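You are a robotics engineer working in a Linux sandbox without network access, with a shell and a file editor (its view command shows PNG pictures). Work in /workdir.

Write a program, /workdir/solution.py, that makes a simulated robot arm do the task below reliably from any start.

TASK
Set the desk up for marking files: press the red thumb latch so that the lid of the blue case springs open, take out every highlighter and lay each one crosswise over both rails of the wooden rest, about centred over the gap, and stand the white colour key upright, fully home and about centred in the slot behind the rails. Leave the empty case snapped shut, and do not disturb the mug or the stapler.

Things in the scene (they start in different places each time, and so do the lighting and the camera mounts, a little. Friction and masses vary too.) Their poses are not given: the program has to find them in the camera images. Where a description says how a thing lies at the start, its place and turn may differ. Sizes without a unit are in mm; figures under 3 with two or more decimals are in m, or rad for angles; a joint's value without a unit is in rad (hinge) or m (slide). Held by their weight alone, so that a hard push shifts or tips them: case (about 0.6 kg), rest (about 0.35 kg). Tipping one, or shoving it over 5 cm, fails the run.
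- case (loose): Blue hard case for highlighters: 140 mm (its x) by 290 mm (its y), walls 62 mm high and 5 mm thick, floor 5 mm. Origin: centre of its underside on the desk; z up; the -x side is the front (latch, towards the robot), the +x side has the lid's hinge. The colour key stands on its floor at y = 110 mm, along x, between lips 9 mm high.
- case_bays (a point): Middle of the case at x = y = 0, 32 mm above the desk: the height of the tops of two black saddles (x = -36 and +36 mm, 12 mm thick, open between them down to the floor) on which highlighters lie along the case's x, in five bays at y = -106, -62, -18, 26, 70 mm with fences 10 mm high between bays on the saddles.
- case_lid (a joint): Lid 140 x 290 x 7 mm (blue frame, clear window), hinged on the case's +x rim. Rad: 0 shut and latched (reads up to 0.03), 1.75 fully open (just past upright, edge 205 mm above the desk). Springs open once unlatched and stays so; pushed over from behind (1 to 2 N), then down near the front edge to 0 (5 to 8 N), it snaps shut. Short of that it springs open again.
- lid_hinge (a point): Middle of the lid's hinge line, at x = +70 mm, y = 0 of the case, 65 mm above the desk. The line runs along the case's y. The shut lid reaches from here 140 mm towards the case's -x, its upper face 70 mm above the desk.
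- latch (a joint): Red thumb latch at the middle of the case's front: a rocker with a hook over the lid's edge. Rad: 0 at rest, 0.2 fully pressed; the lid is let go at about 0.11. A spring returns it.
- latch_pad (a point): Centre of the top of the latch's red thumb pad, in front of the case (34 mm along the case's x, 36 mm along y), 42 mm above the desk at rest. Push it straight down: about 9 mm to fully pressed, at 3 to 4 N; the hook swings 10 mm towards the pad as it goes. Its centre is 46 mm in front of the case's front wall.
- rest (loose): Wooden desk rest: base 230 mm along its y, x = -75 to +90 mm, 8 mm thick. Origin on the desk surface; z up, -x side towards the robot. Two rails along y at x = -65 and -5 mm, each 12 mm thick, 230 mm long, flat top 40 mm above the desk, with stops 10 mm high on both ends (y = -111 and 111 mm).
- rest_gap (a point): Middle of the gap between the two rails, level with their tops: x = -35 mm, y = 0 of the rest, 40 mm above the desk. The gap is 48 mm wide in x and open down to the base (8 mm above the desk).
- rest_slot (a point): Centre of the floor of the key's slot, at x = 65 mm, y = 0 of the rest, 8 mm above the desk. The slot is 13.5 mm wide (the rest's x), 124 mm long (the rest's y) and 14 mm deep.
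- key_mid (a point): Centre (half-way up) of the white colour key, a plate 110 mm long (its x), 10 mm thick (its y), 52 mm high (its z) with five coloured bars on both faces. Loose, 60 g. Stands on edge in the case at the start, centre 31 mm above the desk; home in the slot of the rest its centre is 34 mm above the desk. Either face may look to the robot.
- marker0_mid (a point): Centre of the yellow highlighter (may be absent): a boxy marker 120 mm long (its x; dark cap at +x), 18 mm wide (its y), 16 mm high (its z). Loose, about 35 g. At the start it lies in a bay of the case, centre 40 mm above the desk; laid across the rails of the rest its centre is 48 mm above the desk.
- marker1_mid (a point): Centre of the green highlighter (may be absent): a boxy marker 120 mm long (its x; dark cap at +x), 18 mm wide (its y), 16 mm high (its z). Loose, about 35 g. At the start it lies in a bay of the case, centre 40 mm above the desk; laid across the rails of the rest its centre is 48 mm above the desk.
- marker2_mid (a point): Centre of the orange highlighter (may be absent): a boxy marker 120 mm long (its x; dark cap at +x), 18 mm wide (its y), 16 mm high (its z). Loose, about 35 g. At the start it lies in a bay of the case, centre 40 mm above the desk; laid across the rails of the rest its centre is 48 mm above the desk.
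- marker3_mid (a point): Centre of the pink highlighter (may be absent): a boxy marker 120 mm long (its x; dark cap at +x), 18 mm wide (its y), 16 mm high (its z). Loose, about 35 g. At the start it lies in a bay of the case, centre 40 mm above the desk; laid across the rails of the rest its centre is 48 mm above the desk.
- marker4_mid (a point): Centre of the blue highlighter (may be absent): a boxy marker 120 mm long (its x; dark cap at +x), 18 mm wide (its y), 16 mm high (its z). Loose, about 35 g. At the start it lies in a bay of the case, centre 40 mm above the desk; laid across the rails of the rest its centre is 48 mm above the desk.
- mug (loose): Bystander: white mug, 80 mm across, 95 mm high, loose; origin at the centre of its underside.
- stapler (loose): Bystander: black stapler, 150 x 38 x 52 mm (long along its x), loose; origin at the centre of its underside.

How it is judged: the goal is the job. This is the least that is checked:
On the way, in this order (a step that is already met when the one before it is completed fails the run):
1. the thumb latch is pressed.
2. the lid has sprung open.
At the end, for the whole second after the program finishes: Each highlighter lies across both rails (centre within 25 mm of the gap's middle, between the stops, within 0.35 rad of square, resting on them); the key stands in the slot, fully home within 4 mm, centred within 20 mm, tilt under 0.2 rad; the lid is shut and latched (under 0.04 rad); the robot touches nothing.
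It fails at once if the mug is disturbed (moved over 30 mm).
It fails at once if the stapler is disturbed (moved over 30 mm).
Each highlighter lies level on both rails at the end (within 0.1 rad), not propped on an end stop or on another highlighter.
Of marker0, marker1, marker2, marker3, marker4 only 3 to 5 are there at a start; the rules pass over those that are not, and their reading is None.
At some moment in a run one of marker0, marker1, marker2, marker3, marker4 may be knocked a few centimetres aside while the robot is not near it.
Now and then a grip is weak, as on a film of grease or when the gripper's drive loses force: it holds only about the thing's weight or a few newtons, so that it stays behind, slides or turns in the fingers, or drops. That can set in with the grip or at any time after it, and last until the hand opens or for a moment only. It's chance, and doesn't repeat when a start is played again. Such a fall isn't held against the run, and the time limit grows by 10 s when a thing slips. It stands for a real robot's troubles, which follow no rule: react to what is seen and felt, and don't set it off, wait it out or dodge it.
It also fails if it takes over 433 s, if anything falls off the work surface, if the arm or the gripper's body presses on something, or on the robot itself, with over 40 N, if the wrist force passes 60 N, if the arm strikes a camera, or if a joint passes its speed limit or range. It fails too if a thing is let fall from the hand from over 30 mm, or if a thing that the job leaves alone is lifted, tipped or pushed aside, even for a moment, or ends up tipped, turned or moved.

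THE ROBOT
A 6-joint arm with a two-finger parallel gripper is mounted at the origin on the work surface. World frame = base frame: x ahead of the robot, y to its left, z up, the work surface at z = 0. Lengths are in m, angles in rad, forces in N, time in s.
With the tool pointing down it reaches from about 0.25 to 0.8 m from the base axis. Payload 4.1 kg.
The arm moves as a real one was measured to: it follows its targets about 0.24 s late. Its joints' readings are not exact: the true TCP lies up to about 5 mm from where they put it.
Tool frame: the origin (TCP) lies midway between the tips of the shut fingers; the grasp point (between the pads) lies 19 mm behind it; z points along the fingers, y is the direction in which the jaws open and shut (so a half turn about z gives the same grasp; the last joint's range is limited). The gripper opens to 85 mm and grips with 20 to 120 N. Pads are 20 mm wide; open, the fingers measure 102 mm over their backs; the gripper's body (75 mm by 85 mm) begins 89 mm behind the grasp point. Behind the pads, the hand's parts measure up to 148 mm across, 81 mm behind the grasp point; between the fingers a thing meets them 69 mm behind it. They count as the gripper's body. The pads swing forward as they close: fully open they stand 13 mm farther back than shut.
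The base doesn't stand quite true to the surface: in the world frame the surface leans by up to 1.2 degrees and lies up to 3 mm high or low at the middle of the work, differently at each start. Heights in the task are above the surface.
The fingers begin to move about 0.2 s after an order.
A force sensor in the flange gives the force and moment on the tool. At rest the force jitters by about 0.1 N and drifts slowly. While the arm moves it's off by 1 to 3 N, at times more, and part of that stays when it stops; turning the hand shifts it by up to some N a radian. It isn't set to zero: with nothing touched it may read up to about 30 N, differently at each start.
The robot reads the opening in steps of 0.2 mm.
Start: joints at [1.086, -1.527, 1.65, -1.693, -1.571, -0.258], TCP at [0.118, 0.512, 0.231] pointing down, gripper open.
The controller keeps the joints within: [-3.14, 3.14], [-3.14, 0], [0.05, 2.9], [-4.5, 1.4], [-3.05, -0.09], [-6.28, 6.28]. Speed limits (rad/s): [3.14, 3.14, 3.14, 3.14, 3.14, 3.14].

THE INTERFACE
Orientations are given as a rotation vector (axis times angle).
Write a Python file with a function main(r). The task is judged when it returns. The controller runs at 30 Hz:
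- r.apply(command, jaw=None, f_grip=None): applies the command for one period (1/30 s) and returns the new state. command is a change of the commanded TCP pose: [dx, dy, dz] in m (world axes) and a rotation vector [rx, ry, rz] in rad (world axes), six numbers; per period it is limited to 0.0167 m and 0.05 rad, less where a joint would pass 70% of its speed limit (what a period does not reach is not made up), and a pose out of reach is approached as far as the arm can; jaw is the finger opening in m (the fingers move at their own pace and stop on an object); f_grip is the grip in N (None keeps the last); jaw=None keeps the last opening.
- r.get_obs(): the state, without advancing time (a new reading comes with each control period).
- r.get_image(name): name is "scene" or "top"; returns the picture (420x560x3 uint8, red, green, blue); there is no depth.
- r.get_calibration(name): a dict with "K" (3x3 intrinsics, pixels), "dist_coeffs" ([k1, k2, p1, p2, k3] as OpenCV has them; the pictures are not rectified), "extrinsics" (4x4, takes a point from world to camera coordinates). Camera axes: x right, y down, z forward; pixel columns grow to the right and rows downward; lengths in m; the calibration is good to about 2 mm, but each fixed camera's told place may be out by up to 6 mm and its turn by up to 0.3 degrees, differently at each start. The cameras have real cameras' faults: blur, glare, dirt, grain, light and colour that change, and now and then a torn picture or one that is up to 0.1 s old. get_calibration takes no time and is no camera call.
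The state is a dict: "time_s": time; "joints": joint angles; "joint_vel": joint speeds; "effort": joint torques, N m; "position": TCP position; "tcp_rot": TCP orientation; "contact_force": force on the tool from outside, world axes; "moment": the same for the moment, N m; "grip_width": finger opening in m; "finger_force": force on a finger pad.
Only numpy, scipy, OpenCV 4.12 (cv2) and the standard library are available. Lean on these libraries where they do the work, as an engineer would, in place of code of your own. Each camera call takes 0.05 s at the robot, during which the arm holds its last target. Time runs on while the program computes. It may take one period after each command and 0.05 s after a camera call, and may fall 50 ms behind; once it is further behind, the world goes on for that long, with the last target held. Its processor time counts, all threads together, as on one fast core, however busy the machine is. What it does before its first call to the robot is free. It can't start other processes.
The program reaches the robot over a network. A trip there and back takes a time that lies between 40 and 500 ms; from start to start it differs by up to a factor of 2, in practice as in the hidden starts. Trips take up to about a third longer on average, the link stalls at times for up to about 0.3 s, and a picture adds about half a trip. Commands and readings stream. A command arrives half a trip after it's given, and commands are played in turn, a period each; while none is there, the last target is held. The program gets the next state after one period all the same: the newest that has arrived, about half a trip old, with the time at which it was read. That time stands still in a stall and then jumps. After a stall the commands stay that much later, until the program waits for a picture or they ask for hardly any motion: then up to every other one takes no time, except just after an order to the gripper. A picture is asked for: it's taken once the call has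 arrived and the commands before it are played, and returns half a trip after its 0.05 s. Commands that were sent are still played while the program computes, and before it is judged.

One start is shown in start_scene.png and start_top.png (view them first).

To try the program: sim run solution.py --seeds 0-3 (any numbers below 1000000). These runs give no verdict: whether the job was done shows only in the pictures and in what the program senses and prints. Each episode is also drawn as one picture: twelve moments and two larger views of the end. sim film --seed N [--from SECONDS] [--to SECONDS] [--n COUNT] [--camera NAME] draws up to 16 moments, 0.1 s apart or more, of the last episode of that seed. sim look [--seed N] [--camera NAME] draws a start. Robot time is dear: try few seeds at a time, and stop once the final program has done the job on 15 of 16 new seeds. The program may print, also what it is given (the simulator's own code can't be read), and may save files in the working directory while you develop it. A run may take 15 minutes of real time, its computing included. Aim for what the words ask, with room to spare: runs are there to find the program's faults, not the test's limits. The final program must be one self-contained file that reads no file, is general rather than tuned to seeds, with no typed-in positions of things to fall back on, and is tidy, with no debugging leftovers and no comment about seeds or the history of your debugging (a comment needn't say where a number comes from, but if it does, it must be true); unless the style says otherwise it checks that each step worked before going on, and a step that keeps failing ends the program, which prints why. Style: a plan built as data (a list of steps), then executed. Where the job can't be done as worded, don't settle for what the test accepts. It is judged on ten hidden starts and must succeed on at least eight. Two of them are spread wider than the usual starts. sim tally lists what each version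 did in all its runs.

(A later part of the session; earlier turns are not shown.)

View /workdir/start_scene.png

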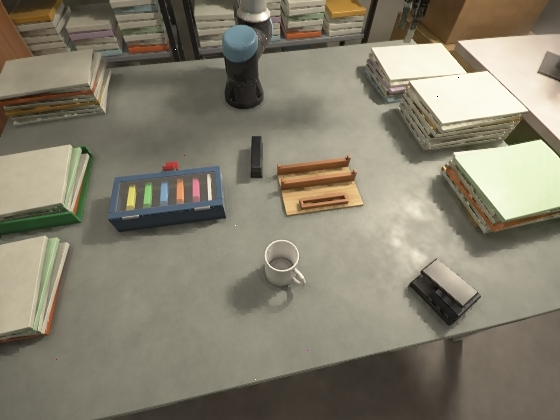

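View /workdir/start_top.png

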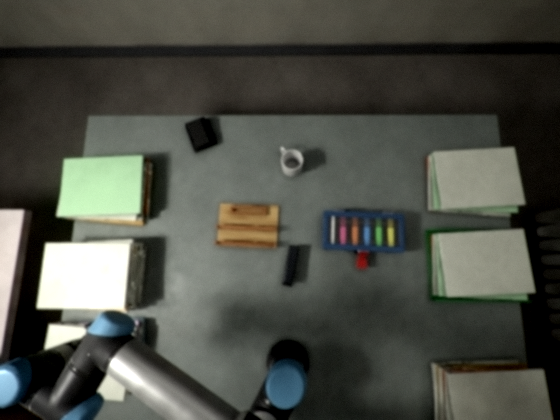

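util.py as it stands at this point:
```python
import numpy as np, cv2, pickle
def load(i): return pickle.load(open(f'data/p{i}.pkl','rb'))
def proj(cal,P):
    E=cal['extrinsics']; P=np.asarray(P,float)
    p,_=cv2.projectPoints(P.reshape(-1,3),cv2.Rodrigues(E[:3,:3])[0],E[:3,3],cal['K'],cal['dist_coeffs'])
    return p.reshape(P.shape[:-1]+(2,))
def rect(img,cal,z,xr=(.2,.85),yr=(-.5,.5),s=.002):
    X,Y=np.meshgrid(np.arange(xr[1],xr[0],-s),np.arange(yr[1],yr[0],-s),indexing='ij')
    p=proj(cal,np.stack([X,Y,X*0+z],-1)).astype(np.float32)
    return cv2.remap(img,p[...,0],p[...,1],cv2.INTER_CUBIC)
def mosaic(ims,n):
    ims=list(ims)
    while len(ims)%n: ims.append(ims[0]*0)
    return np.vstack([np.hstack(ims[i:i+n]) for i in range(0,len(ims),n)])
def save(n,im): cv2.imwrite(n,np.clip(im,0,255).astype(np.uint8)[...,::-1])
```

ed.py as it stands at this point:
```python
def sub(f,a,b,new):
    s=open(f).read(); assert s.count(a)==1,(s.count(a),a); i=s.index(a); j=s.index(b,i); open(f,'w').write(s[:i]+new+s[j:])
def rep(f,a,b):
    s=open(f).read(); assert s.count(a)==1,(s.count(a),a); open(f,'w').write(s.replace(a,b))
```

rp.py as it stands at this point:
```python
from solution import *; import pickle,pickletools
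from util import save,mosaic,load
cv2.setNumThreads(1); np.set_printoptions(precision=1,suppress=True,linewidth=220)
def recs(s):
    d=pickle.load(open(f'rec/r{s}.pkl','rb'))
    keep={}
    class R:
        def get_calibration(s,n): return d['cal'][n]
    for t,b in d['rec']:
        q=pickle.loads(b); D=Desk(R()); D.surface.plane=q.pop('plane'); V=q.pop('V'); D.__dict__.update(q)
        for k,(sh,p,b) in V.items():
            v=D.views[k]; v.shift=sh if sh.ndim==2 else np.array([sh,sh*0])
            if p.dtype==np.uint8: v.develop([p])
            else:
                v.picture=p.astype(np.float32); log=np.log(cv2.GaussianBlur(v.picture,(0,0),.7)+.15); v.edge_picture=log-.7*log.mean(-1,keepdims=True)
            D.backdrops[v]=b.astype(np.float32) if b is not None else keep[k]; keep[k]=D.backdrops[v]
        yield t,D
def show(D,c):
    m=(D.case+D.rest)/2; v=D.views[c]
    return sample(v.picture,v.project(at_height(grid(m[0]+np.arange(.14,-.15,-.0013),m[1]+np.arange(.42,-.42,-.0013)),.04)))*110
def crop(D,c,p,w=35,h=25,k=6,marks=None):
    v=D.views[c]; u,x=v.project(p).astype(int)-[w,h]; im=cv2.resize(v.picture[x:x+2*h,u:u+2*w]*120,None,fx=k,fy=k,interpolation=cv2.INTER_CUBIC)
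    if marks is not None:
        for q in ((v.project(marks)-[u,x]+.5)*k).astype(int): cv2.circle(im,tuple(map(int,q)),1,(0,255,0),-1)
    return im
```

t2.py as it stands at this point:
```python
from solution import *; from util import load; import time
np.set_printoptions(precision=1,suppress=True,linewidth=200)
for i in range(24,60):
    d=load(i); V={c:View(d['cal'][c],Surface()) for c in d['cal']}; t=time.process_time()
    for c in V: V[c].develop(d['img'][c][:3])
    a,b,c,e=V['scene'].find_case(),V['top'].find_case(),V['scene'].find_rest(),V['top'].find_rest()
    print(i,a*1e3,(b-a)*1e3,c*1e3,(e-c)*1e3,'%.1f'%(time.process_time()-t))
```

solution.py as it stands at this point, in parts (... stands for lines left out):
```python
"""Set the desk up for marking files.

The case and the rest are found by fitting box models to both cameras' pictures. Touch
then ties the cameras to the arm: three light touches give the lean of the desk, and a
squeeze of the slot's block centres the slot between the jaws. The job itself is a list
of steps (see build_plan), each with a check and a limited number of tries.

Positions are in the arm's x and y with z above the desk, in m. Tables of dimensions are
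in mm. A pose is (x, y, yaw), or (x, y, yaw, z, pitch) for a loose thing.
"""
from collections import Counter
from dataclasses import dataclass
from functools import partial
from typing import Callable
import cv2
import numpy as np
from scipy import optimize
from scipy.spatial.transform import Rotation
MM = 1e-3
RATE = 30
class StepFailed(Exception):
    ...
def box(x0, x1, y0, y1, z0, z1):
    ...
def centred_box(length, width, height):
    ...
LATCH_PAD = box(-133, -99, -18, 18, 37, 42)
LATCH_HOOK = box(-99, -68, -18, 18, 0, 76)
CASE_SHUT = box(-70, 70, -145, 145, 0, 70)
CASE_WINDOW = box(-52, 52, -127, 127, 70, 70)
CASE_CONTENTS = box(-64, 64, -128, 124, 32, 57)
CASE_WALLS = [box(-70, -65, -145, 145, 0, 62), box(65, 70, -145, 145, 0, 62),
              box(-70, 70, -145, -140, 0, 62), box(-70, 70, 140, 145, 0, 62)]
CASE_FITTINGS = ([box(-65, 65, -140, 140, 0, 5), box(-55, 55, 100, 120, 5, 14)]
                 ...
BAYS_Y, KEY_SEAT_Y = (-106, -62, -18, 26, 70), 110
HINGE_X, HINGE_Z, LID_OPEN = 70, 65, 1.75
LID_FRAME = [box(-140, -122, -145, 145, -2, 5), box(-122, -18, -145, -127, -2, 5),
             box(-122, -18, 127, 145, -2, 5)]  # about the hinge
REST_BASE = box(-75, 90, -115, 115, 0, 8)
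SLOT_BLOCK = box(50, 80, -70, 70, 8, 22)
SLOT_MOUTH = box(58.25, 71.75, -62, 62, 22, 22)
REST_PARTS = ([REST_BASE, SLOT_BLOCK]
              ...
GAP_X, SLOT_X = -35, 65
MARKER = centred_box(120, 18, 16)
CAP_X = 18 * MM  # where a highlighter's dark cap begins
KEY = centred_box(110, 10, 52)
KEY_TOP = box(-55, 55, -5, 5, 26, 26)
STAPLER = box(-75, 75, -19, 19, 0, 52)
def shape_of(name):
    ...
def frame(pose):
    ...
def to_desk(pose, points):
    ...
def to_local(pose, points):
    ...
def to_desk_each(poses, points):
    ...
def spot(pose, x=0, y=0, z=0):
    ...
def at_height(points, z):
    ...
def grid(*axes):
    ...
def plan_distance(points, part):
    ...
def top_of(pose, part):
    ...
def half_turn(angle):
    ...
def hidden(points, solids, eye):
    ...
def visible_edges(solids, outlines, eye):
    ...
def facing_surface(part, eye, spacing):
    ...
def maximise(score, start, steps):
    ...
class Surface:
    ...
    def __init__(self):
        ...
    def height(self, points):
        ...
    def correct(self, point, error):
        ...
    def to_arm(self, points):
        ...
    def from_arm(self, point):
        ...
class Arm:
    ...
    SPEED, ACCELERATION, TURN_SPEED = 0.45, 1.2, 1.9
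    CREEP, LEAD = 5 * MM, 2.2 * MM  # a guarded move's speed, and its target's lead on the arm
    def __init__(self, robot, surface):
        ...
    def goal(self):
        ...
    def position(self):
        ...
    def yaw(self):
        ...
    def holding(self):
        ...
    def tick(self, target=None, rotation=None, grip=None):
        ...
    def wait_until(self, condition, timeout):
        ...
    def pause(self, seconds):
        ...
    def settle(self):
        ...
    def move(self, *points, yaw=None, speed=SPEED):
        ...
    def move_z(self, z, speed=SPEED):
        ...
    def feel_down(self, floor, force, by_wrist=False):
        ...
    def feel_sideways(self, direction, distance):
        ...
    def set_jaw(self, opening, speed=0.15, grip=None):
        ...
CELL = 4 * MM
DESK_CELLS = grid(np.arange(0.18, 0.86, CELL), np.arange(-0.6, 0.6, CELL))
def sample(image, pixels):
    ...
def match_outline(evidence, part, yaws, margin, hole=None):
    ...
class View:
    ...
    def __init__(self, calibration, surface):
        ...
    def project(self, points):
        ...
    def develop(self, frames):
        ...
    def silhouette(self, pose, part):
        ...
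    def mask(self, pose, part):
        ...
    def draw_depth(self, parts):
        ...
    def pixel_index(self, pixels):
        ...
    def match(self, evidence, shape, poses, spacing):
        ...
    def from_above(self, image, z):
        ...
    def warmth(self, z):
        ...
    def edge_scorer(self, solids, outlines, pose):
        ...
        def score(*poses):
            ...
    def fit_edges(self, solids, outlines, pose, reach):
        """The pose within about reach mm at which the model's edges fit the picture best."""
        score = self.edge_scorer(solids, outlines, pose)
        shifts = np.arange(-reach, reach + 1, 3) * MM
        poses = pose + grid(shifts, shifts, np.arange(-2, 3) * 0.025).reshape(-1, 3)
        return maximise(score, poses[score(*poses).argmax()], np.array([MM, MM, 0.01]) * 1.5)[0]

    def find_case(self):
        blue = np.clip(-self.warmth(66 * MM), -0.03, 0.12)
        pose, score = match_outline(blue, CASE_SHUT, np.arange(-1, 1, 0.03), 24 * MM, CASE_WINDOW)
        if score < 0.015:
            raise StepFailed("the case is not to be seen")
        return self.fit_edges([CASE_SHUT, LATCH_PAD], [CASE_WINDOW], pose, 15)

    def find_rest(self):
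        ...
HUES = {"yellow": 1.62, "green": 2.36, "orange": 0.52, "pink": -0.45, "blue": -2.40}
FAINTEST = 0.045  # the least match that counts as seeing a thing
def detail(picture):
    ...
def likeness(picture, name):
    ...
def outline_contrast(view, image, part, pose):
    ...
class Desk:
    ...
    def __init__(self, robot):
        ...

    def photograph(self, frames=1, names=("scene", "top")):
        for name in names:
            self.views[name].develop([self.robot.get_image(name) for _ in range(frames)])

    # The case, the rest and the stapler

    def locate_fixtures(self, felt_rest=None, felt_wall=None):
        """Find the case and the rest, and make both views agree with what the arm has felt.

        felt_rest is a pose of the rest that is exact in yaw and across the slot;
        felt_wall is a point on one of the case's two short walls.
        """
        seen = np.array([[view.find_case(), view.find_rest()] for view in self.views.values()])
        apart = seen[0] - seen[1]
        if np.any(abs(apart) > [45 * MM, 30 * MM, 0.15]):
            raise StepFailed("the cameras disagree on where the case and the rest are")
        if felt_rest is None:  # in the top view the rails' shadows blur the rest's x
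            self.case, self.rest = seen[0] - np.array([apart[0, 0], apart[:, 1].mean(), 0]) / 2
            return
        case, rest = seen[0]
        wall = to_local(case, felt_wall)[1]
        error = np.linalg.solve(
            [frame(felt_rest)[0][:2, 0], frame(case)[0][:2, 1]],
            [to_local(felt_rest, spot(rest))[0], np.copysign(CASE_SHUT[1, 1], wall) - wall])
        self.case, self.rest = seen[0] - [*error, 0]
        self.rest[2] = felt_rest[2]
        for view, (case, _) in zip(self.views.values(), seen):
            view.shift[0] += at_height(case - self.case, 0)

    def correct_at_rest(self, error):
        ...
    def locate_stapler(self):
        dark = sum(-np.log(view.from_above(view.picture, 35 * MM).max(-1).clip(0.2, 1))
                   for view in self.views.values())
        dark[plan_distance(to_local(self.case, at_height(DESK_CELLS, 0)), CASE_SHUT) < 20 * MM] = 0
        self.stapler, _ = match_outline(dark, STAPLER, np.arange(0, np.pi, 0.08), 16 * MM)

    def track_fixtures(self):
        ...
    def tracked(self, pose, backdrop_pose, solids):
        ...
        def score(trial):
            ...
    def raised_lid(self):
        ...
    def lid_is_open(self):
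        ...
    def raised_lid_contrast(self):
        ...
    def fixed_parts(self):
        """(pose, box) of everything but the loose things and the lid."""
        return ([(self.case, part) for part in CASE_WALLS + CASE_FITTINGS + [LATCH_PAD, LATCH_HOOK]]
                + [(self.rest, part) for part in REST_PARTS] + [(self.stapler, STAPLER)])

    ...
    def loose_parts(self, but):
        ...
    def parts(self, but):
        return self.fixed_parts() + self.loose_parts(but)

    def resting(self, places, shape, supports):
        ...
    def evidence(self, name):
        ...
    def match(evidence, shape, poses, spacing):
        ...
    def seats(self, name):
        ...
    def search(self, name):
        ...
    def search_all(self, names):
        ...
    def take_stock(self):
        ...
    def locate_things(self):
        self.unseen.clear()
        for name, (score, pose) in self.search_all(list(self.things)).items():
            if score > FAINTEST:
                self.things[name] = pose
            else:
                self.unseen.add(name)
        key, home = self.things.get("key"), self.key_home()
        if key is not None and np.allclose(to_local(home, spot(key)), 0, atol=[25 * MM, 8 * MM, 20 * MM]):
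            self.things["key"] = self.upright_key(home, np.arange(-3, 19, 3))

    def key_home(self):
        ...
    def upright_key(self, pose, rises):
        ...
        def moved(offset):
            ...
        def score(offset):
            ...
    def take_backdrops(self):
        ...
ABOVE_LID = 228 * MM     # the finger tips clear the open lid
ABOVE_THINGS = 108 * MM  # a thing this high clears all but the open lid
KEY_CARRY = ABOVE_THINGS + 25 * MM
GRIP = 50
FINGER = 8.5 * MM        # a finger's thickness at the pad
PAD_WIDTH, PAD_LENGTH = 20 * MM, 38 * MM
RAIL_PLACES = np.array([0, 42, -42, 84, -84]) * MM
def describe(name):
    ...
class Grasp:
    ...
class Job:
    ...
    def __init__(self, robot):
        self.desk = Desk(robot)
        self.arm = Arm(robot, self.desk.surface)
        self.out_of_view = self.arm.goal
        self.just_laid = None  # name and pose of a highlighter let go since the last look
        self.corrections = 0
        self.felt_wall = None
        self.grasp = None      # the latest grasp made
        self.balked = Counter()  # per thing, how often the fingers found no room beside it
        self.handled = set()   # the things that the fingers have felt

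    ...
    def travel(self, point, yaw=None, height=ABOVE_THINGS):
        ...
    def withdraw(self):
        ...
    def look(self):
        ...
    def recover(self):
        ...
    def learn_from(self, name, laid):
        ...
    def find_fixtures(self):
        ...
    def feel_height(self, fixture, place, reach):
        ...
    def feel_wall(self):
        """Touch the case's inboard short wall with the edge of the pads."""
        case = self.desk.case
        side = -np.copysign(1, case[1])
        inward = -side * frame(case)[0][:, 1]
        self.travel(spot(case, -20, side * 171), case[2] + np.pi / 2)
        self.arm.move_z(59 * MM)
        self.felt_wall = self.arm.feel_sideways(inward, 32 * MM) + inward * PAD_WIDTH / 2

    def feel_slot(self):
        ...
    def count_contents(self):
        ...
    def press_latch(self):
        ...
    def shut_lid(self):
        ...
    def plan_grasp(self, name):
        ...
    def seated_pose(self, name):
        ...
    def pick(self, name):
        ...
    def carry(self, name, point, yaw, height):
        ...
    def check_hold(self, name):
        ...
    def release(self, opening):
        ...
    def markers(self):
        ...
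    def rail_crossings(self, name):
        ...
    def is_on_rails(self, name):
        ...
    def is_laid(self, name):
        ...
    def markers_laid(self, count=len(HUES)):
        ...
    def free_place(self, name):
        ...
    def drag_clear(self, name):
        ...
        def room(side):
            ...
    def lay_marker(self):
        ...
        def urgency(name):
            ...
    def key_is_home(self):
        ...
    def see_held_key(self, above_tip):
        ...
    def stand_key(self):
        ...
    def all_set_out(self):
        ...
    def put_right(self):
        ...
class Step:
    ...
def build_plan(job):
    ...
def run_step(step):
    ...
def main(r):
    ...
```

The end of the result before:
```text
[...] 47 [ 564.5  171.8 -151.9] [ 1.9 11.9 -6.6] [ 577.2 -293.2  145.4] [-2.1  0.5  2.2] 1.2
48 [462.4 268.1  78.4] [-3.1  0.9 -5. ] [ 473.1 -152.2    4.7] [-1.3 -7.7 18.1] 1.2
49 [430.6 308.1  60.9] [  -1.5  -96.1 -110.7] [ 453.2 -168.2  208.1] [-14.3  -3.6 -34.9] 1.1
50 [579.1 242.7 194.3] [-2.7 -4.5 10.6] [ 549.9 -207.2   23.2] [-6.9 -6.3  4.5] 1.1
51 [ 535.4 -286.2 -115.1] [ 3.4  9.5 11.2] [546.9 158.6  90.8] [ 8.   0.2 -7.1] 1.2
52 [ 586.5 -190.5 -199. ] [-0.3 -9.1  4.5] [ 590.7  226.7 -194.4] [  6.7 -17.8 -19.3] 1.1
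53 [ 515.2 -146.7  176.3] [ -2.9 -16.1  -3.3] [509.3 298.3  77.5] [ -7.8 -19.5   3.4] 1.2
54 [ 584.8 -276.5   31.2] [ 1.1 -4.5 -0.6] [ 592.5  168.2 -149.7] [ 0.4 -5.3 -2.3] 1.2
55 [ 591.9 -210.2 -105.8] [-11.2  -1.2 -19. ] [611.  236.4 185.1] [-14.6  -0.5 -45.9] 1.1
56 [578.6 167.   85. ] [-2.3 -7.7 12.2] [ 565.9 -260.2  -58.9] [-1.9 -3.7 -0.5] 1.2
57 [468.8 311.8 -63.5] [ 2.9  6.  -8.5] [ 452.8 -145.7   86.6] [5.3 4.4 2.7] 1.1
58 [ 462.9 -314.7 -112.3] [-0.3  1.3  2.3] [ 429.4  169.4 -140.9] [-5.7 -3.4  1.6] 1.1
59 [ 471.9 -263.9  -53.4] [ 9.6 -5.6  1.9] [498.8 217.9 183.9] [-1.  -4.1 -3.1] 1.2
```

```bash
cd /workdir; python3 -c "
from util import *
save('b.png',mosaic([rect(load(i)['img'][c][0],load(i)['cal'][c],.03) for c in ('top','scene') for i in (28,49,53)],3))"
```

View /workdir/b.png

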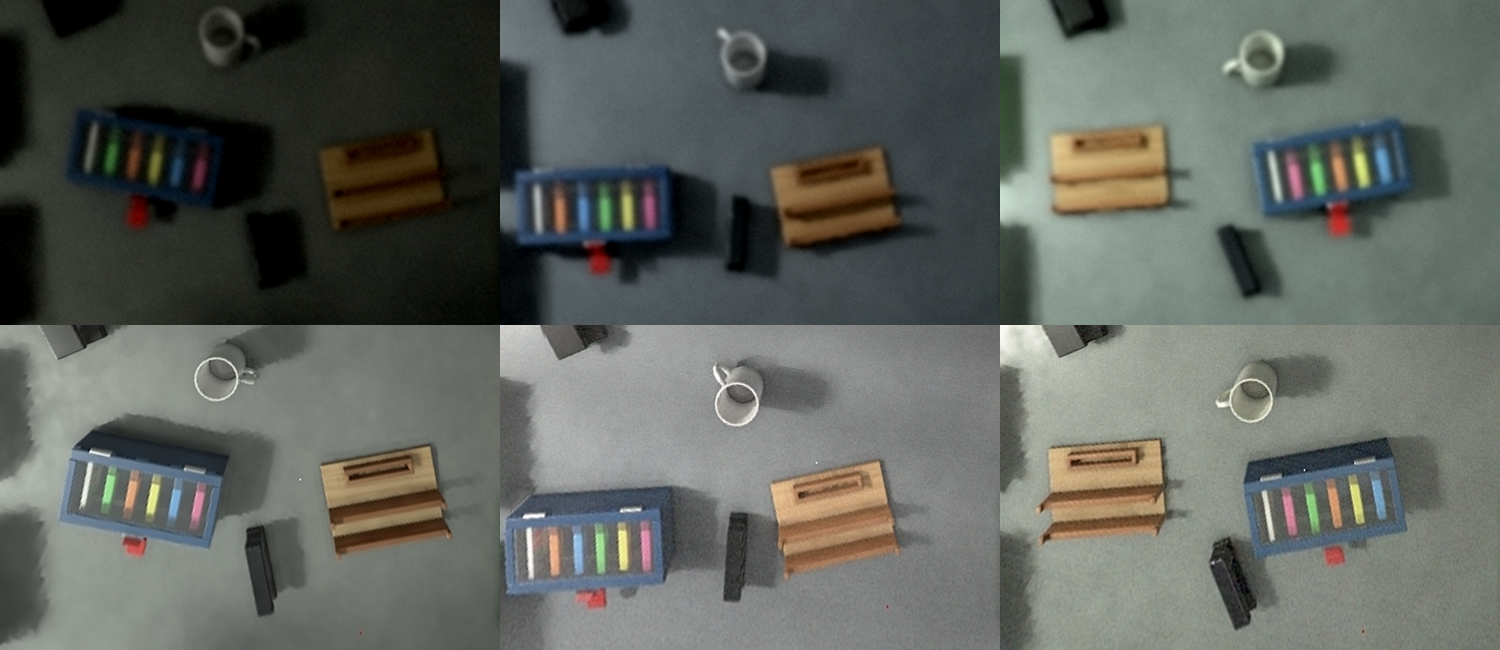

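```bash
cd /workdir; python3 - <<'E'
from ed import *
G='src/a_geom.py';A='src/b_arm.py'; D='src/d_desk.py'; V='src/c_view.py'; J='src/e_job.py'
s=open(V).read(); open(V,'w').write(s[:s.index("    def find_case")]+"\n")
rep(V,'''"""The pose within about reach mm at which the model's edges fit the picture best."""''','''"""The pose within about reach mm at which the model's edges fit best, and its score."""''')
rep(V,"0.01]) * 1.5)[0]","0.01]) * 1.5)")
rep(D,"    def locate_fixtures",'''    def find_fixture(self, name, solids, opening, colour, z):
        """A fixture's pose in each view: found by its colour (1 warm, -1 blue), fitted by edges."""
        sharp, soft = (np.clip(colour * view.warmth(z), -0.03, 0.12) for view in self.views.values())
        fits = []
        for evidence in (sharp, sharp + soft):
            rough, _ = match_outline(evidence, solids[0], np.arange(-1, 1, 0.04), 24 * MM, opening)
            fits.append(self.sharp.fit_edges(solids, [opening], rough, 18))
        pose, score = max(fits, key=lambda fit: fit[1])
        if score < 0.21:
            raise StepFailed(f"the {name} is not to be seen")
        return pose, self.views["top"].fit_edges(solids, [opening], pose, 24)[0]

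    def locate_fixtures''')
sub(D,"        seen = np.array([[view.find_case","        apart =",'''        seen = np.stack([
            self.find_fixture("case", [CASE_SHUT, LATCH_PAD], CASE_WINDOW, -1, 66 * MM),
            self.find_fixture("rest", REST_PARTS, SLOT_MOUTH, 1, 20 * MM)], axis=1)
''')
sub(D,"        if np.any(abs(apart)","        if felt_rest is None","")
sub(D,"        dark = sum(","        self.stapler, _",'''        dark = -self.sharp.from_above(self.sharp.picture, 35 * MM).max(-1).clip(0, 0.9)
        for pose, part in ((self.case, CASE_SHUT), (self.rest, REST_BASE)):
            dark[plan_distance(to_local(pose, at_height(DESK_CELLS, 0)), part) < 30 * MM] = -0.9
''')
rep(J,"side * 171","side * 174"); rep(J,"inward, 32 * MM","inward, 38 * MM")
E
cat src/[a-e]_*.py > solution.py
cat > t2.py <<'E'
from rp import *; import sys,time
from multiprocessing import Pool
def f(i):
    d=load(i)
    class R:
        def get_calibration(s,n): return d['cal'][n]
    D=Desk(R()); S=[]; P=[]
    for c,v in D.views.items():
        v.develop(d['img'][c][:3])
        def g(*a,v=v): r=View.fit_edges(v,*a); S.append(r[1]); P.append(r[0]); return r
        v.fit_edges=g
    t=time.process_time(); D.locate_fixtures(); D.locate_stapler(); c=P[int(S[1]>S[0])]; r=P[3+int(S[4]>S[3])]
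    return f"{i} {c*1e3} {(P[2]-c)*1e3} {r*1e3} {(P[5]-r)*1e3} st{D.stapler[:2]*1e3} {(np.array(S)*100).astype(int)} lid {D.raised_lid_contrast():.2f}"
print('\n'.join(Pool(4).map(f,range(60))))
E
OMP_NUM_THREADS=1 python3 t2.py
```

```text
0 [ 517.8  282.8 -192.1] [16.  -2.9 -2.2] [ 530.6 -125.2   97. ] [  9.    0.7 -13.9] st[348.   0.] [32 32 27 40 40 34] lid 0.99
1 [ 518.1 -281.5  187.8] [-12.3  11.6 -18.4] [530.1 188.9 -35.3] [-20.1  10.6  -2.2] st[392. -28.] [32 32 42 30 30 43] lid 0.94
2 [ 487.   327.1 -148.5] [  9.7  -3.1 -19.5] [ 510.8  -88.3 -168.1] [  1.4  -3.6 -18.3] st[348. -28.] [37 37 43 42 42 49] lid 0.96
3 [ 528.7 -246.4   34.1] [ -5.4 -10.2  -1.3] [ 526.5  179.5 -127.6] [ -3.   -4.1 -11.1] st[388.  24.] [36 36 37 42 42 36] lid 0.90
4 [ 557.3  301.  -169.7] [ 6.5  0.6 -0.2] [ 537.8 -152.1 -132.4] [ 3.3 -0.2 -4.3] st[380. -20.] [35 35 39 39 39 43] lid 0.98
5 [ 555.3 -239.5  -74.5] [ -8.    0.3 -20.4] [ 591.8  227.5 -173.4] [ -0.    0.9 -16. ] st[404. -36.] [35 35 34 35 35 32] lid 0.94
6 [514.4 223.4 -46.9] [ 0.5 -4.5 -9.1] [ 542.2 -202.   -61.6] [-1.9 -3.7  2.5] st[364.   0.] [33 33 42 36 36 46] lid 1.02
7 [ 475.2 -278.5 -108.2] [ 3.3 -7.6 -4. ] [489.5 165.3 133.7] [ 6.1 -7.7 -5.7] st[404. -36.] [33 33 37 38 38 38] lid 0.96
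8 [500.  221.6 115.2] [-8.4 -0.1  6.5] [ 528.2 -252.5  -50.1] [-9.6 -8.6 -5.8] st[372.   8.] [36 36 70 39 39 61] lid 0.96
9 [ 584.1 -120.1  108.9] [ 8.4 -2.   3.2] [593.7 281.5 169.6] [-2.8 -9.2 -6.5] st[404. -24.] [35 35 32 33 33 32] lid 0.94
10 [ 617.2  228.5 -138.9] [-1.6 -6.2 -7.7] [ 593.2 -216.4  140.4] [ -5.2  -6.5 -11.3] st[420. -20.] [33 33 34 38 38 35] lid 0.95
11 [ 461.7  268.4 -185.8] [-8.   5.6  0.1] [ 462.  -143.6 -150.1] [-8.3  3.2  0.2] st[352.  20.] [36 36 26 40 40 30] lid 1.02
12 [ 568.6 -207.4 -133.8] [-3.5  4.5 10.2] [ 568.6  273.3 -157.3] [-17.3   2.2 -10.2] st[384.  32.] [31 31 36 28 28 40] lid 0.99
13 [ 515.8 -155.5  -95.5] [7.3 2.1 2.2] [ 559.2  279.2 -200.8] [ 0.1  2.5 11.4] st[372.  20.] [37 37 40 37 37 33] lid 0.93
14 [557.9 -94.3 146.2] [-2.5 -0.5  4.6] [569.  334.2  90.4] [-14.1  -2.5 -38.2] st[364.  36.] [36 36 42 35 35 37] lid 0.93
15 [ 440.3  285.  -170.6] [ -2.5   3.  -11.3] [ 439.6 -193.1  -53.1] [-17.5   1.    6.4] st[412. -20.] [34 34 36 31 31 38] lid 1.04
16 [ 507.1 -287.6  -63.3] [ -9.9 -10.3  10.7] [506.8 174.9 143.8] [-20.6 -10.6   3.5] st[380. -20.] [30 30 37 28 28 43] lid 0.95
17 [564.  201.9 -40.9] [-7.2  2.9 -9.2] [ 534.3 -225.    56.6] [-12.6   4.1 -14.8] st[372. -28.] [33 33 36 37 37 34] lid 0.95
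18 [ 524.2 -275.4 -171.5] [-6.  -4.1 -1.2] [493.8 173.7  28. ] [-13.6  -1.2  17. ] st[408.   0.] [34 34 32 32 32 32] lid 0.97
19 [ 520.9 -285.3 -170. ] [ 6.1 -0.2 -5.7] [522.8 167.9  23.9] [  8.9   1.  -10. ] st[404. -36.] [34 34 45 39 39 39] lid 0.97
20 [ 483.9 -230.5   -0.1] [-0.6 -4.6  5.5] [484.2 228.7 179.8] [-14.3   0.1  13.4] st[396. -24.] [38 38 40 36 36 38] lid 0.93
21 [ 501.8  329.7 -168.6] [8.3 6.2 9.6] [ 491.8  -90.6 -159.1] [8.  6.8 2.6] st[360.  80.] [26 26 36 31 31 34] lid 0.98
22 [ 525.2 -102.4   60.9] [ 1.3 -6.8 -0.1] [521.7 287.6 131.1] [-0.9 -4.9  0.8] st[344.  -4.] [36 36 39 40 40 34] lid 0.87
23 [ 496.1  297.  -156.8] [ 1.6 -3.8  8.4] [ 490.7 -129.3 -116.4] [ 3.9 -8.7 -4.3] st[380.  40.] [33 33 35 41 41 39] lid 0.98
24 [ 582.9 -273.5    5.1] [-9.9  5.8 -4.8] [ 566.2  156.1 -156.4] [-6.  -1.9 -6.6] st[376. -16.] [33 33 59 39 39 56] lid 0.93
25 [556.9 125.  -64. ] [-7.7  3.1 20.4] [ 544.7 -301.4  108.9] [-11.3   3.   -1.6] st[340.  28.] [33 33 34 30 30 35] lid 0.87
26 [564.3 208.7  87.1] [-12.1  -9.4 -10.3] [ 581.2 -209.5 -131.3] [-15.3  -4.5  -6.8] st[372.  44.] [36 36 38 38 38 36] lid 0.98
27 [ 510.5 -208.2  -67.6] [ -3.6 -13.1  -4.4] [ 495.4  201.9 -109.6] [  7.  -15.1  -7.1] st[408.  24.] [33 33 36 39 39 37] lid 0.92
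28 [ 530.9  202.6 -186.9] [-0.4  0.   5.8] [ 487.8 -270.5  179.3] [ -2.6 -11.7   7.7] st[380. -20.] [34 34 59 43 43 56] lid 0.98
29 [506.2 169.2 -99.4] [-12.2   3.5   8.1] [ 503.1 -300.4  -61.7] [-3.  -0.6 19.7] st[344. -16.] [29 29 40 31 31 51] lid 0.96
30 [515.9 230.8  28.3] [-17.1  -5.6  21.1] [ 541.5 -179.4 -164.2] [-18.4  -7.1  14.8] st[408.   0.] [34 34 40 34 34 47] lid 0.96
31 [ 521.2 -219.3   -3.5] [  8.   -1.7 -15.2] [ 531.  225. -120.] [ 12.3   0.8 -10.2] st[404.  12.] [36 36 37 39 39 33] lid 0.93
32 [ 598.9 -220.6  -70.3] [ 4.4 11.1  0.9] [571.  196.6  67.9] [4.7 3.2 5.9] st[364. -20.] [35 35 53 39 39 59] lid 0.98
33 [ 458.4 -253.6 -106.3] [ 0.3 -0.3  8.4] [453.1 200.1  13. ] [-1.6 -5.5 -0.3] st[408.   4.] [35 35 41 40 40 36] lid 0.93
34 [452.7 358.8  62. ] [ 1.2 -2.9 16.9] [482.4 -87.2 166.7] [ -0.9  -2.3 -12.9] st[364.  52.] [37 37 39 40 40 36] lid 1.00
35 [ 589.1 -258.1  180.9] [-2.6  1.2 -4.3] [601.2 210.4 167.3] [-10.3   5.3 -33.5] st[432. -44.] [34 34 41 33 33 42] lid 0.94
36 [520.6 142.6 -42.7] [-3.8 -9.7  4.6] [ 546.7 -291.5  148. ] [ -8.  -10.8  -8.6] st[352. -28.] [36 36 34 37 37 38] lid 0.94
37 [ 573.9 -315.1   66. ] [ 5.8 -1.3 21.4] [ 602.4  136.6 -193. ] [-6.3 -0.7 16.9] st[388.  24.] [35 35 30 44 44 30] lid 0.98
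38 [556.1 148.   46.2] [ 4.2  8.4 12.4] [ 575.9 -307.   -12.9] [ 2.1  6.1 16.2] st[360.  12.] [30 30 43 28 28 49] lid 0.95
39 [ 598.9 -195.2  -72.5] [ -7.8  -7.8 -12. ] [ 592.3  230.7 -101.4] [-6.  -2.9 -7.9] st[428.  12.] [34 34 32 38 38 25] lid 0.95
40 [ 566.2 -244.7 -176.7] [-5.3 -8.6  0.3] [569.  183.7 -64.9] [ -0.3 -14.2  33.2] st[368.  16.] [34 34 34 37 37 31] lid 1.01
41 [505.7 212.6 121.2] [-6.7 -1.9 18.1] [ 493.5 -256.3   27.2] [-1.8  1.3 17. ] st[396. -28.] [38 38 32 40 40 35] lid 0.98
42 [565.3 130.7  82. ] [ 1.3 -7.3 -1.8] [ 529.9 -279.3  118.2] [ 0.4 -4.1  1.5] st[404. -16.] [34 34 47 31 31 52] lid 0.98
43 [555.4 270.3 134. ] [-0.2 -2.5  3.9] [ 550.9 -161.6  -96.7] [-0.4 -2.3 -4.2] st[360. -24.] [35 35 38 36 36 40] lid 1.01
44 [599.6 147.1 184.6] [-2.7  2.   8.2] [ 599.8 -256.6  -68.6] [-0.8  2.1  5. ] st[384.   4.] [31 31 32 33 33 35] lid 1.03
45 [488.6 285.1 126.1] [15.  -7.2 -5.2] [ 487.1 -142.9   42.7] [18.2 -8.5 43.7] st[364.  24.] [38 38 36 37 37 37] lid 1.03
46 [600.8 218.8  47.3] [-6.   2.4 15.3] [ 599.3 -218.   106.2] [ 7.6 -5.  -4.4] st[412.   8.] [36 36 72 37 37 70] lid 0.93
47 [ 564.5  171.8 -151.9] [ 1.8 12.1 -7.7] [ 577.2 -293.1  144.7] [-1.9  0.9  2.4] st[392. -12.] [34 34 71 39 39 57] lid 0.89
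48 [462.4 268.1  78.4] [-3.   0.9 -6.9] [ 473.2 -152.4    3.3] [-1.3 -7.5 19.3] st[364.  -4.] [37 37 35 40 40 35] lid 0.98
49 [430.6 308.1  60.9] [  4.6  -5.  -17.7] [ 453.2 -168.3  207.1] [-14.3  -3.8 -31.7] st[404.  28.] [34 34 44 33 33 47] lid 0.98
50 [579.1 242.7 194.3] [-2.9 -4.6  7.9] [ 550.  -207.4   23.3] [-6.7 -5.8  4. ] st[412.  36.] [37 37 75 40 40 72] lid 1.00
51 [ 535.3 -286.3 -116.3] [3.6 8.7 6.9] [546.9 158.6  90.8] [ 8.   0.2 -5.5] st[396.   8.] [34 34 47 36 36 52] lid 1.03
52 [ 586.5 -190.7 -198.2] [-0.  -8.7  5. ] [ 590.7  226.6 -193.3] [  6.8 -17.8 -24.1] st[420.  32.] [34 34 44 41 41 44] lid 0.97
53 [ 515.2 -146.7  175.7] [ -3.  -16.3  -2.8] [509.3 298.1  78. ] [ -7.9 -19.3  -0.4] st[360.  24.] [37 37 37 38 38 34] lid 0.82
54 [ 584.8 -276.6   30.9] [ 1.  -4.   2.1] [ 592.5  168.  -148.1] [ 0.4 -5.1 -1.7] st[348.  48.] [37 37 32 42 42 30] lid 0.94
55 [ 591.8 -210.2 -106.2] [-11.4  -1.2 -21.1] [611.1 236.6 183.8] [-14.7  -1.  -45. ] st[412.  40.] [35 35 44 31 31 45] lid 0.98
56 [578.6 166.8  86.6] [-2.3 -6.7  9. ] [ 565.9 -260.2  -58.9] [ -2.3 -12.3  -8.4] st[416.  12.] [30 30 31 32 32 31] lid 0.99
57 [469.  311.8 -63.1] [ 2.9  6.2 -8.2] [ 452.9 -145.6   86.2] [5.1 4.3 3.3] st[416.  20.] [37 37 54 36 36 59] lid 0.96
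58 [ 462.9 -314.8 -112.7] [-0.4  1.2 -0.6] [ 429.5  169.3 -141.4] [-6.2 -3.1  6.8] st[420. -32.] [35 35 39 34 34 37] lid 0.92
59 [ 471.8 -263.8  -54.3] [ 9.8 -5.7  4.7] [498.8 217.7 182.5] [-1.  -4.1 -1.3] st[384.   4.] [34 34 39 35 35 40] lid 0.94
```

```bash
cd /workdir; python3 - <<'E'
from ed import *
G='src/a_geom.py';A='src/b_arm.py'; D='src/d_desk.py'; V='src/c_view.py'; J='src/e_job.py'
sub(D,"        dark = -self","        self.stapler, _",'''        dark = sum(-np.log(view.from_above(view.picture, 35 * MM).max(-1).clip(0.2, 1))
                   for view in self.views.values())
        for pose, part in ((self.case, CASE_SHUT), (self.rest, REST_BASE)):
            dark[plan_distance(to_local(pose, at_height(DESK_CELLS, 0)), part) < 20 * MM] = 0
''')
rep(D," + [(self.stapler, STAPLER)])",")")
rep(D,'"""(pose, box) of everything but the loose things and the lid."""','"""(pose, box) of each part of the rest and the case, without the lid."""')
rep(D,"return self.fixed_parts() + self.loose_parts(but)","return self.fixed_parts() + self.loose_parts(but) + [(self.stapler, STAPLER)]")
rep(D,"""        key, home = self.things.get("key"), self.key_home()
        if key is not None and np.allclose(to_local(home, spot(key)), 0, atol=[25 * MM, 8 * MM, 20 * MM]):""","""        home = self.key_home()
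        if np.all(abs(to_local(home, spot(self.things["key"]))) < np.array([25, 8, 20]) * MM):""")
sub(G,"then ties the cameras","Positions are","""then ties the cameras to the arm: three touches from above give the lean of the desk, one
on the case's side gives its place, and a squeeze of the slot's block centres the slot
between the jaws. The job is a list of steps (see build_plan), each with a check and a
limited number of tries. The desk is looked at anew after every move of a thing.

""")
rep(J,"        self.just_laid = None  # name and pose of a highlighter let go since the last look\n        self.corrections = 0\n        self.felt_wall = None\n        self.grasp = None      # the latest grasp made\n","        self.just_laid = None    # name and pose of a highlighter let go since the last look\n        self.corrections = 0     # how many of those have served to correct the views\n        self.felt_wall = None    # the point touched on the case's side\n        self.grasp = None        # the latest grasp made\n")
rep(J,"set()   # the things that the fingers","set()     # the things that the fingers")
E
cat src/[a-e]_*.py > solution.py; awk 'length>105' solution.py
cat > fin.sh <<'E'
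#!/bin/bash
printf '%s\n' "$@" | xargs -P 4 -I{} sh -c 'sim run solution.py --seeds {} > rec/f{}.txt 2>&1'
for s in "$@"; do grep -v 'printed\|^1 run' rec/f$s.txt | sed 's/peaks (.*limit)//'; done
python3 - "$@" <<'P'
import sys,re,cv2,numpy as np
from util import mosaic
ims=[]
for s in sys.argv[1:]:
    im=cv2.imread(re.search(r'picture: (\S+)',open(f'rec/f{s}.txt').read())[1])[675:]
    a=cv2.resize(np.hstack([im[165:325,130:470],im[135:295,710:1070]]),None,fx=1.4,fy=1.4,interpolation=cv2.INTER_CUBIC); cv2.putText(a,s,(5,20),0,.7,(0,255,255),2); ims.append(a)
cv2.imwrite('ends.png',mosaic(ims,2))
P
E
chmod +x fin.sh; time ./fin.sh 100 101 102 103 104 105 106 107
```

View /workdir/ends.png

```text
seed 100: stopped at 77.63 s: the program stopped with an error, or used up its computing time (77.63 s, 4.07 s of it while the program computed)
  : {'wrist_N': 22.15, 'joint_speed': 0.52}
    Traceback (most recent call last):
      File "/workdir/solution.py", line 1229, in main
        run_step(step)
        ~~~~~~~~^^^^^^
      File "/workdir/solution.py", line 1211, in run_step
        step.act()
        ~~~~~~~~^^
      File "/workdir/solution.py", line 914, in press_latch
        self.look()
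        ~~~~~~~~~^^
      File "/workdir/solution.py", line 826, in look
        self.desk.locate_things()
        ~~~~~~~~~~~~~~~~~~~~~~~^^
      File "/workdir/solution.py", line 718, in locate_things
        if np.all(abs(to_local(home, spot(self.things["key"]))) < np.array([25, 8, 20]) * MM):
                                          ~~~~~~~~~~~^^^^^^^
    KeyError: 'key'
seed 100 drawn, picture: /workdir/pics/film_94_100.png
seed 101: stopped at 77.05 s: the program stopped with an error, or used up its computing time (77.05 s, 4.03 s of it while the program computed)
  : {'wrist_N': 29.25, 'joint_speed': 0.61}
    Traceback (most recent call last):
      File "/workdir/solution.py", line 1229, in main
        run_step(step)
        ~~~~~~~~^^^^^^
      File "/workdir/solution.py", line 1211, in run_step
        step.act()
        ~~~~~~~~^^
      File "/workdir/solution.py", line 914, in press_latch
        self.look()
        ~~~~~~~~~^^
      File "/workdir/solution.py", line 826, in look
        self.desk.locate_things()
        ~~~~~~~~~~~~~~~~~~~~~~~^^
      File "/workdir/solution.py", line 718, in locate_things
        if np.all(abs(to_local(home, spot(self.things["key"]))) < np.array([25, 8, 20]) * MM):
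                                          ~~~~~~~~~~~^^^^^^^
    KeyError: 'key'
seed 101 drawn, picture: /workdir/pics/film_93_101.png
seed 102: stopped at 70.23 s: the program stopped with an error, or used up its computing time (70.23 s, 4.03 s of it while the program computed)
  : {'wrist_N': 24.94, 'joint_speed': 0.53}
    Traceback (most recent call last):
      File "/workdir/solution.py", line 1229, in main
        run_step(step)
        ~~~~~~~~^^^^^^
      File "/workdir/solution.py", line 1211, in run_step
        step.act()
        ~~~~~~~~^^
      File "/workdir/solution.py", line 914, in press_latch
        self.look()
        ~~~~~~~~~^^
      File "/workdir/solution.py", line 826, in look
        self.desk.locate_things()
        ~~~~~~~~~~~~~~~~~~~~~~~^^
      File "/workdir/solution.py", line 718, in locate_things
        if np.all(abs(to_local(home, spot(self.things["key"]))) < np.array([25, 8, 20]) * MM):
                                          ~~~~~~~~~~~^^^^^^^
    KeyError: 'key'
seed 102 drawn, picture: /workdir/pics/film_92_102.png
seed 103: stopped at 73.73 s: the program stopped with an error, or used up its computing time (73.73 s, 4.19 s of it while the program computed)
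  : {'wrist_N': 28.71, 'joint_speed': 0.58}
    Traceback (most recent call last):
      File "/workdir/solution.py", line 1229, in main
        run_step(step)
        ~~~~~~~~^^^^^^
      File "/workdir/solution.py", line 1211, in run_step
        step.act()
        ~~~~~~~~^^
      File "/workdir/solution.py", line 914, in press_latch
        self.look()
        ~~~~~~~~~^^
      File "/workdir/solution.py", line 826, in look
        self.desk.locate_things()
        ~~~~~~~~~~~~~~~~~~~~~~~^^
      File "/workdir/solution.py", line 718, in locate_things
        if np.all(abs(to_local(home, spot(self.things["key"]))) < np.array([25, 8, 20]) * MM):
                                          ~~~~~~~~~~~^^^^^^^
    KeyError: 'key'
seed 103 drawn, picture: /workdir/pics/film_91_103.png
seed 104: stopped at 74.71 s: the program stopped with an error, or used up its computing time (74.71 s, 3.99 s of it while the program computed)
  : {'wrist_N': 24.27, 'joint_speed': 0.5}
    Traceback (most recent call last):
      File "/workdir/solution.py", line 1229, in main
        run_step(step)
        ~~~~~~~~^^^^^^
      File "/workdir/solution.py", line 1211, in run_step
        step.act()
        ~~~~~~~~^^
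      File "/workdir/solution.py", line 914, in press_latch
        self.look()
        ~~~~~~~~~^^
      File "/workdir/solution.py", line 826, in look
        self.desk.locate_things()
        ~~~~~~~~~~~~~~~~~~~~~~~^^
      File "/workdir/solution.py", line 718, in locate_things
        if np.all(abs(to_local(home, spot(self.things["key"]))) < np.array([25, 8, 20]) * MM):
                                          ~~~~~~~~~~~^^^^^^^
    KeyError: 'key'
seed 104 drawn, picture: /workdir/pics/film_95_104.png
seed 105: stopped at 76.11 s: the program stopped with an error, or used up its computing time (76.11 s, 4.06 s of it while the program computed)
  : {'wrist_N': 19.15, 'joint_speed': 0.51}
    Traceback (most recent call last):
      File "/workdir/solution.py", line 1229, in main
        run_step(step)
        ~~~~~~~~^^^^^^
      File "/workdir/solution.py", line 1211, in run_step
        step.act()
        ~~~~~~~~^^
      File "/workdir/solution.py", line 914, in press_latch
        self.look()
        ~~~~~~~~~^^
      File "/workdir/solution.py", line 826, in look
        self.desk.locate_things()
        ~~~~~~~~~~~~~~~~~~~~~~~^^
      File "/workdir/solution.py", line 718, in locate_things
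        if np.all(abs(to_local(home, spot(self.things["key"]))) < np.array([25, 8, 20]) * MM):
                                          ~~~~~~~~~~~^^^^^^^
    KeyError: 'key'
seed 105 drawn, picture: /workdir/pics/film_96_105.png
seed 106: stopped at 70.07 s: the program stopped with an error, or used up its computing time (70.07 s, 4.04 s of it while the program computed)
  : {'wrist_N': 21.39, 'joint_speed': 0.56}
    Traceback (most recent call last):
      File "/workdir/solution.py", line 1229, in main
        run_step(step)
        ~~~~~~~~^^^^^^
      File "/workdir/solution.py", line 1211, in run_step
        step.act()
        ~~~~~~~~^^
      File "/workdir/solution.py", line 914, in press_latch
        self.look()
        ~~~~~~~~~^^
      File "/workdir/solution.py", line 826, in look
        self.desk.locate_things()
        ~~~~~~~~~~~~~~~~~~~~~~~^^
      File "/workdir/solution.py", line 718, in locate_things
        if np.all(abs(to_local(home, spot(self.things["key"]))) < np.array([25, 8, 20]) * MM):
                                          ~~~~~~~~~~~^^^^^^^
    KeyError: 'key'
seed 106 drawn, picture: /workdir/pics/film_97_106.png
seed 107: stopped at 74.86 s: the program stopped with an error, or used up its computing time (74.86 s, 3.95 s of it while the program computed)
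  : {'wrist_N': 27.38, 'joint_speed': 0.53}
    Traceback (most recent call last):
      File "/workdir/solution.py", line 1229, in main
        run_step(step)
        ~~~~~~~~^^^^^^
      File "/workdir/solution.py", line 1211, in run_step
        step.act()
        ~~~~~~~~^^
      File "/workdir/solution.py", line 914, in press_latch
        self.look()
        ~~~~~~~~~^^
      File "/workdir/solution.py", line 826, in look
        self.desk.locate_things()
        ~~~~~~~~~~~~~~~~~~~~~~~^^
      File "/workdir/solution.py", line 718, in locate_things
        if np.all(abs(to_local(home, spot(self.things["key"]))) < np.array([25, 8, 20]) * MM):
                                          ~~~~~~~~~~~^^^^^^^
    KeyError: 'key'
seed 107 drawn, picture: /workdir/pics/film_98_107.png

real	2m34.727s
user	0m0.:00s
sys	0m0.138s
```

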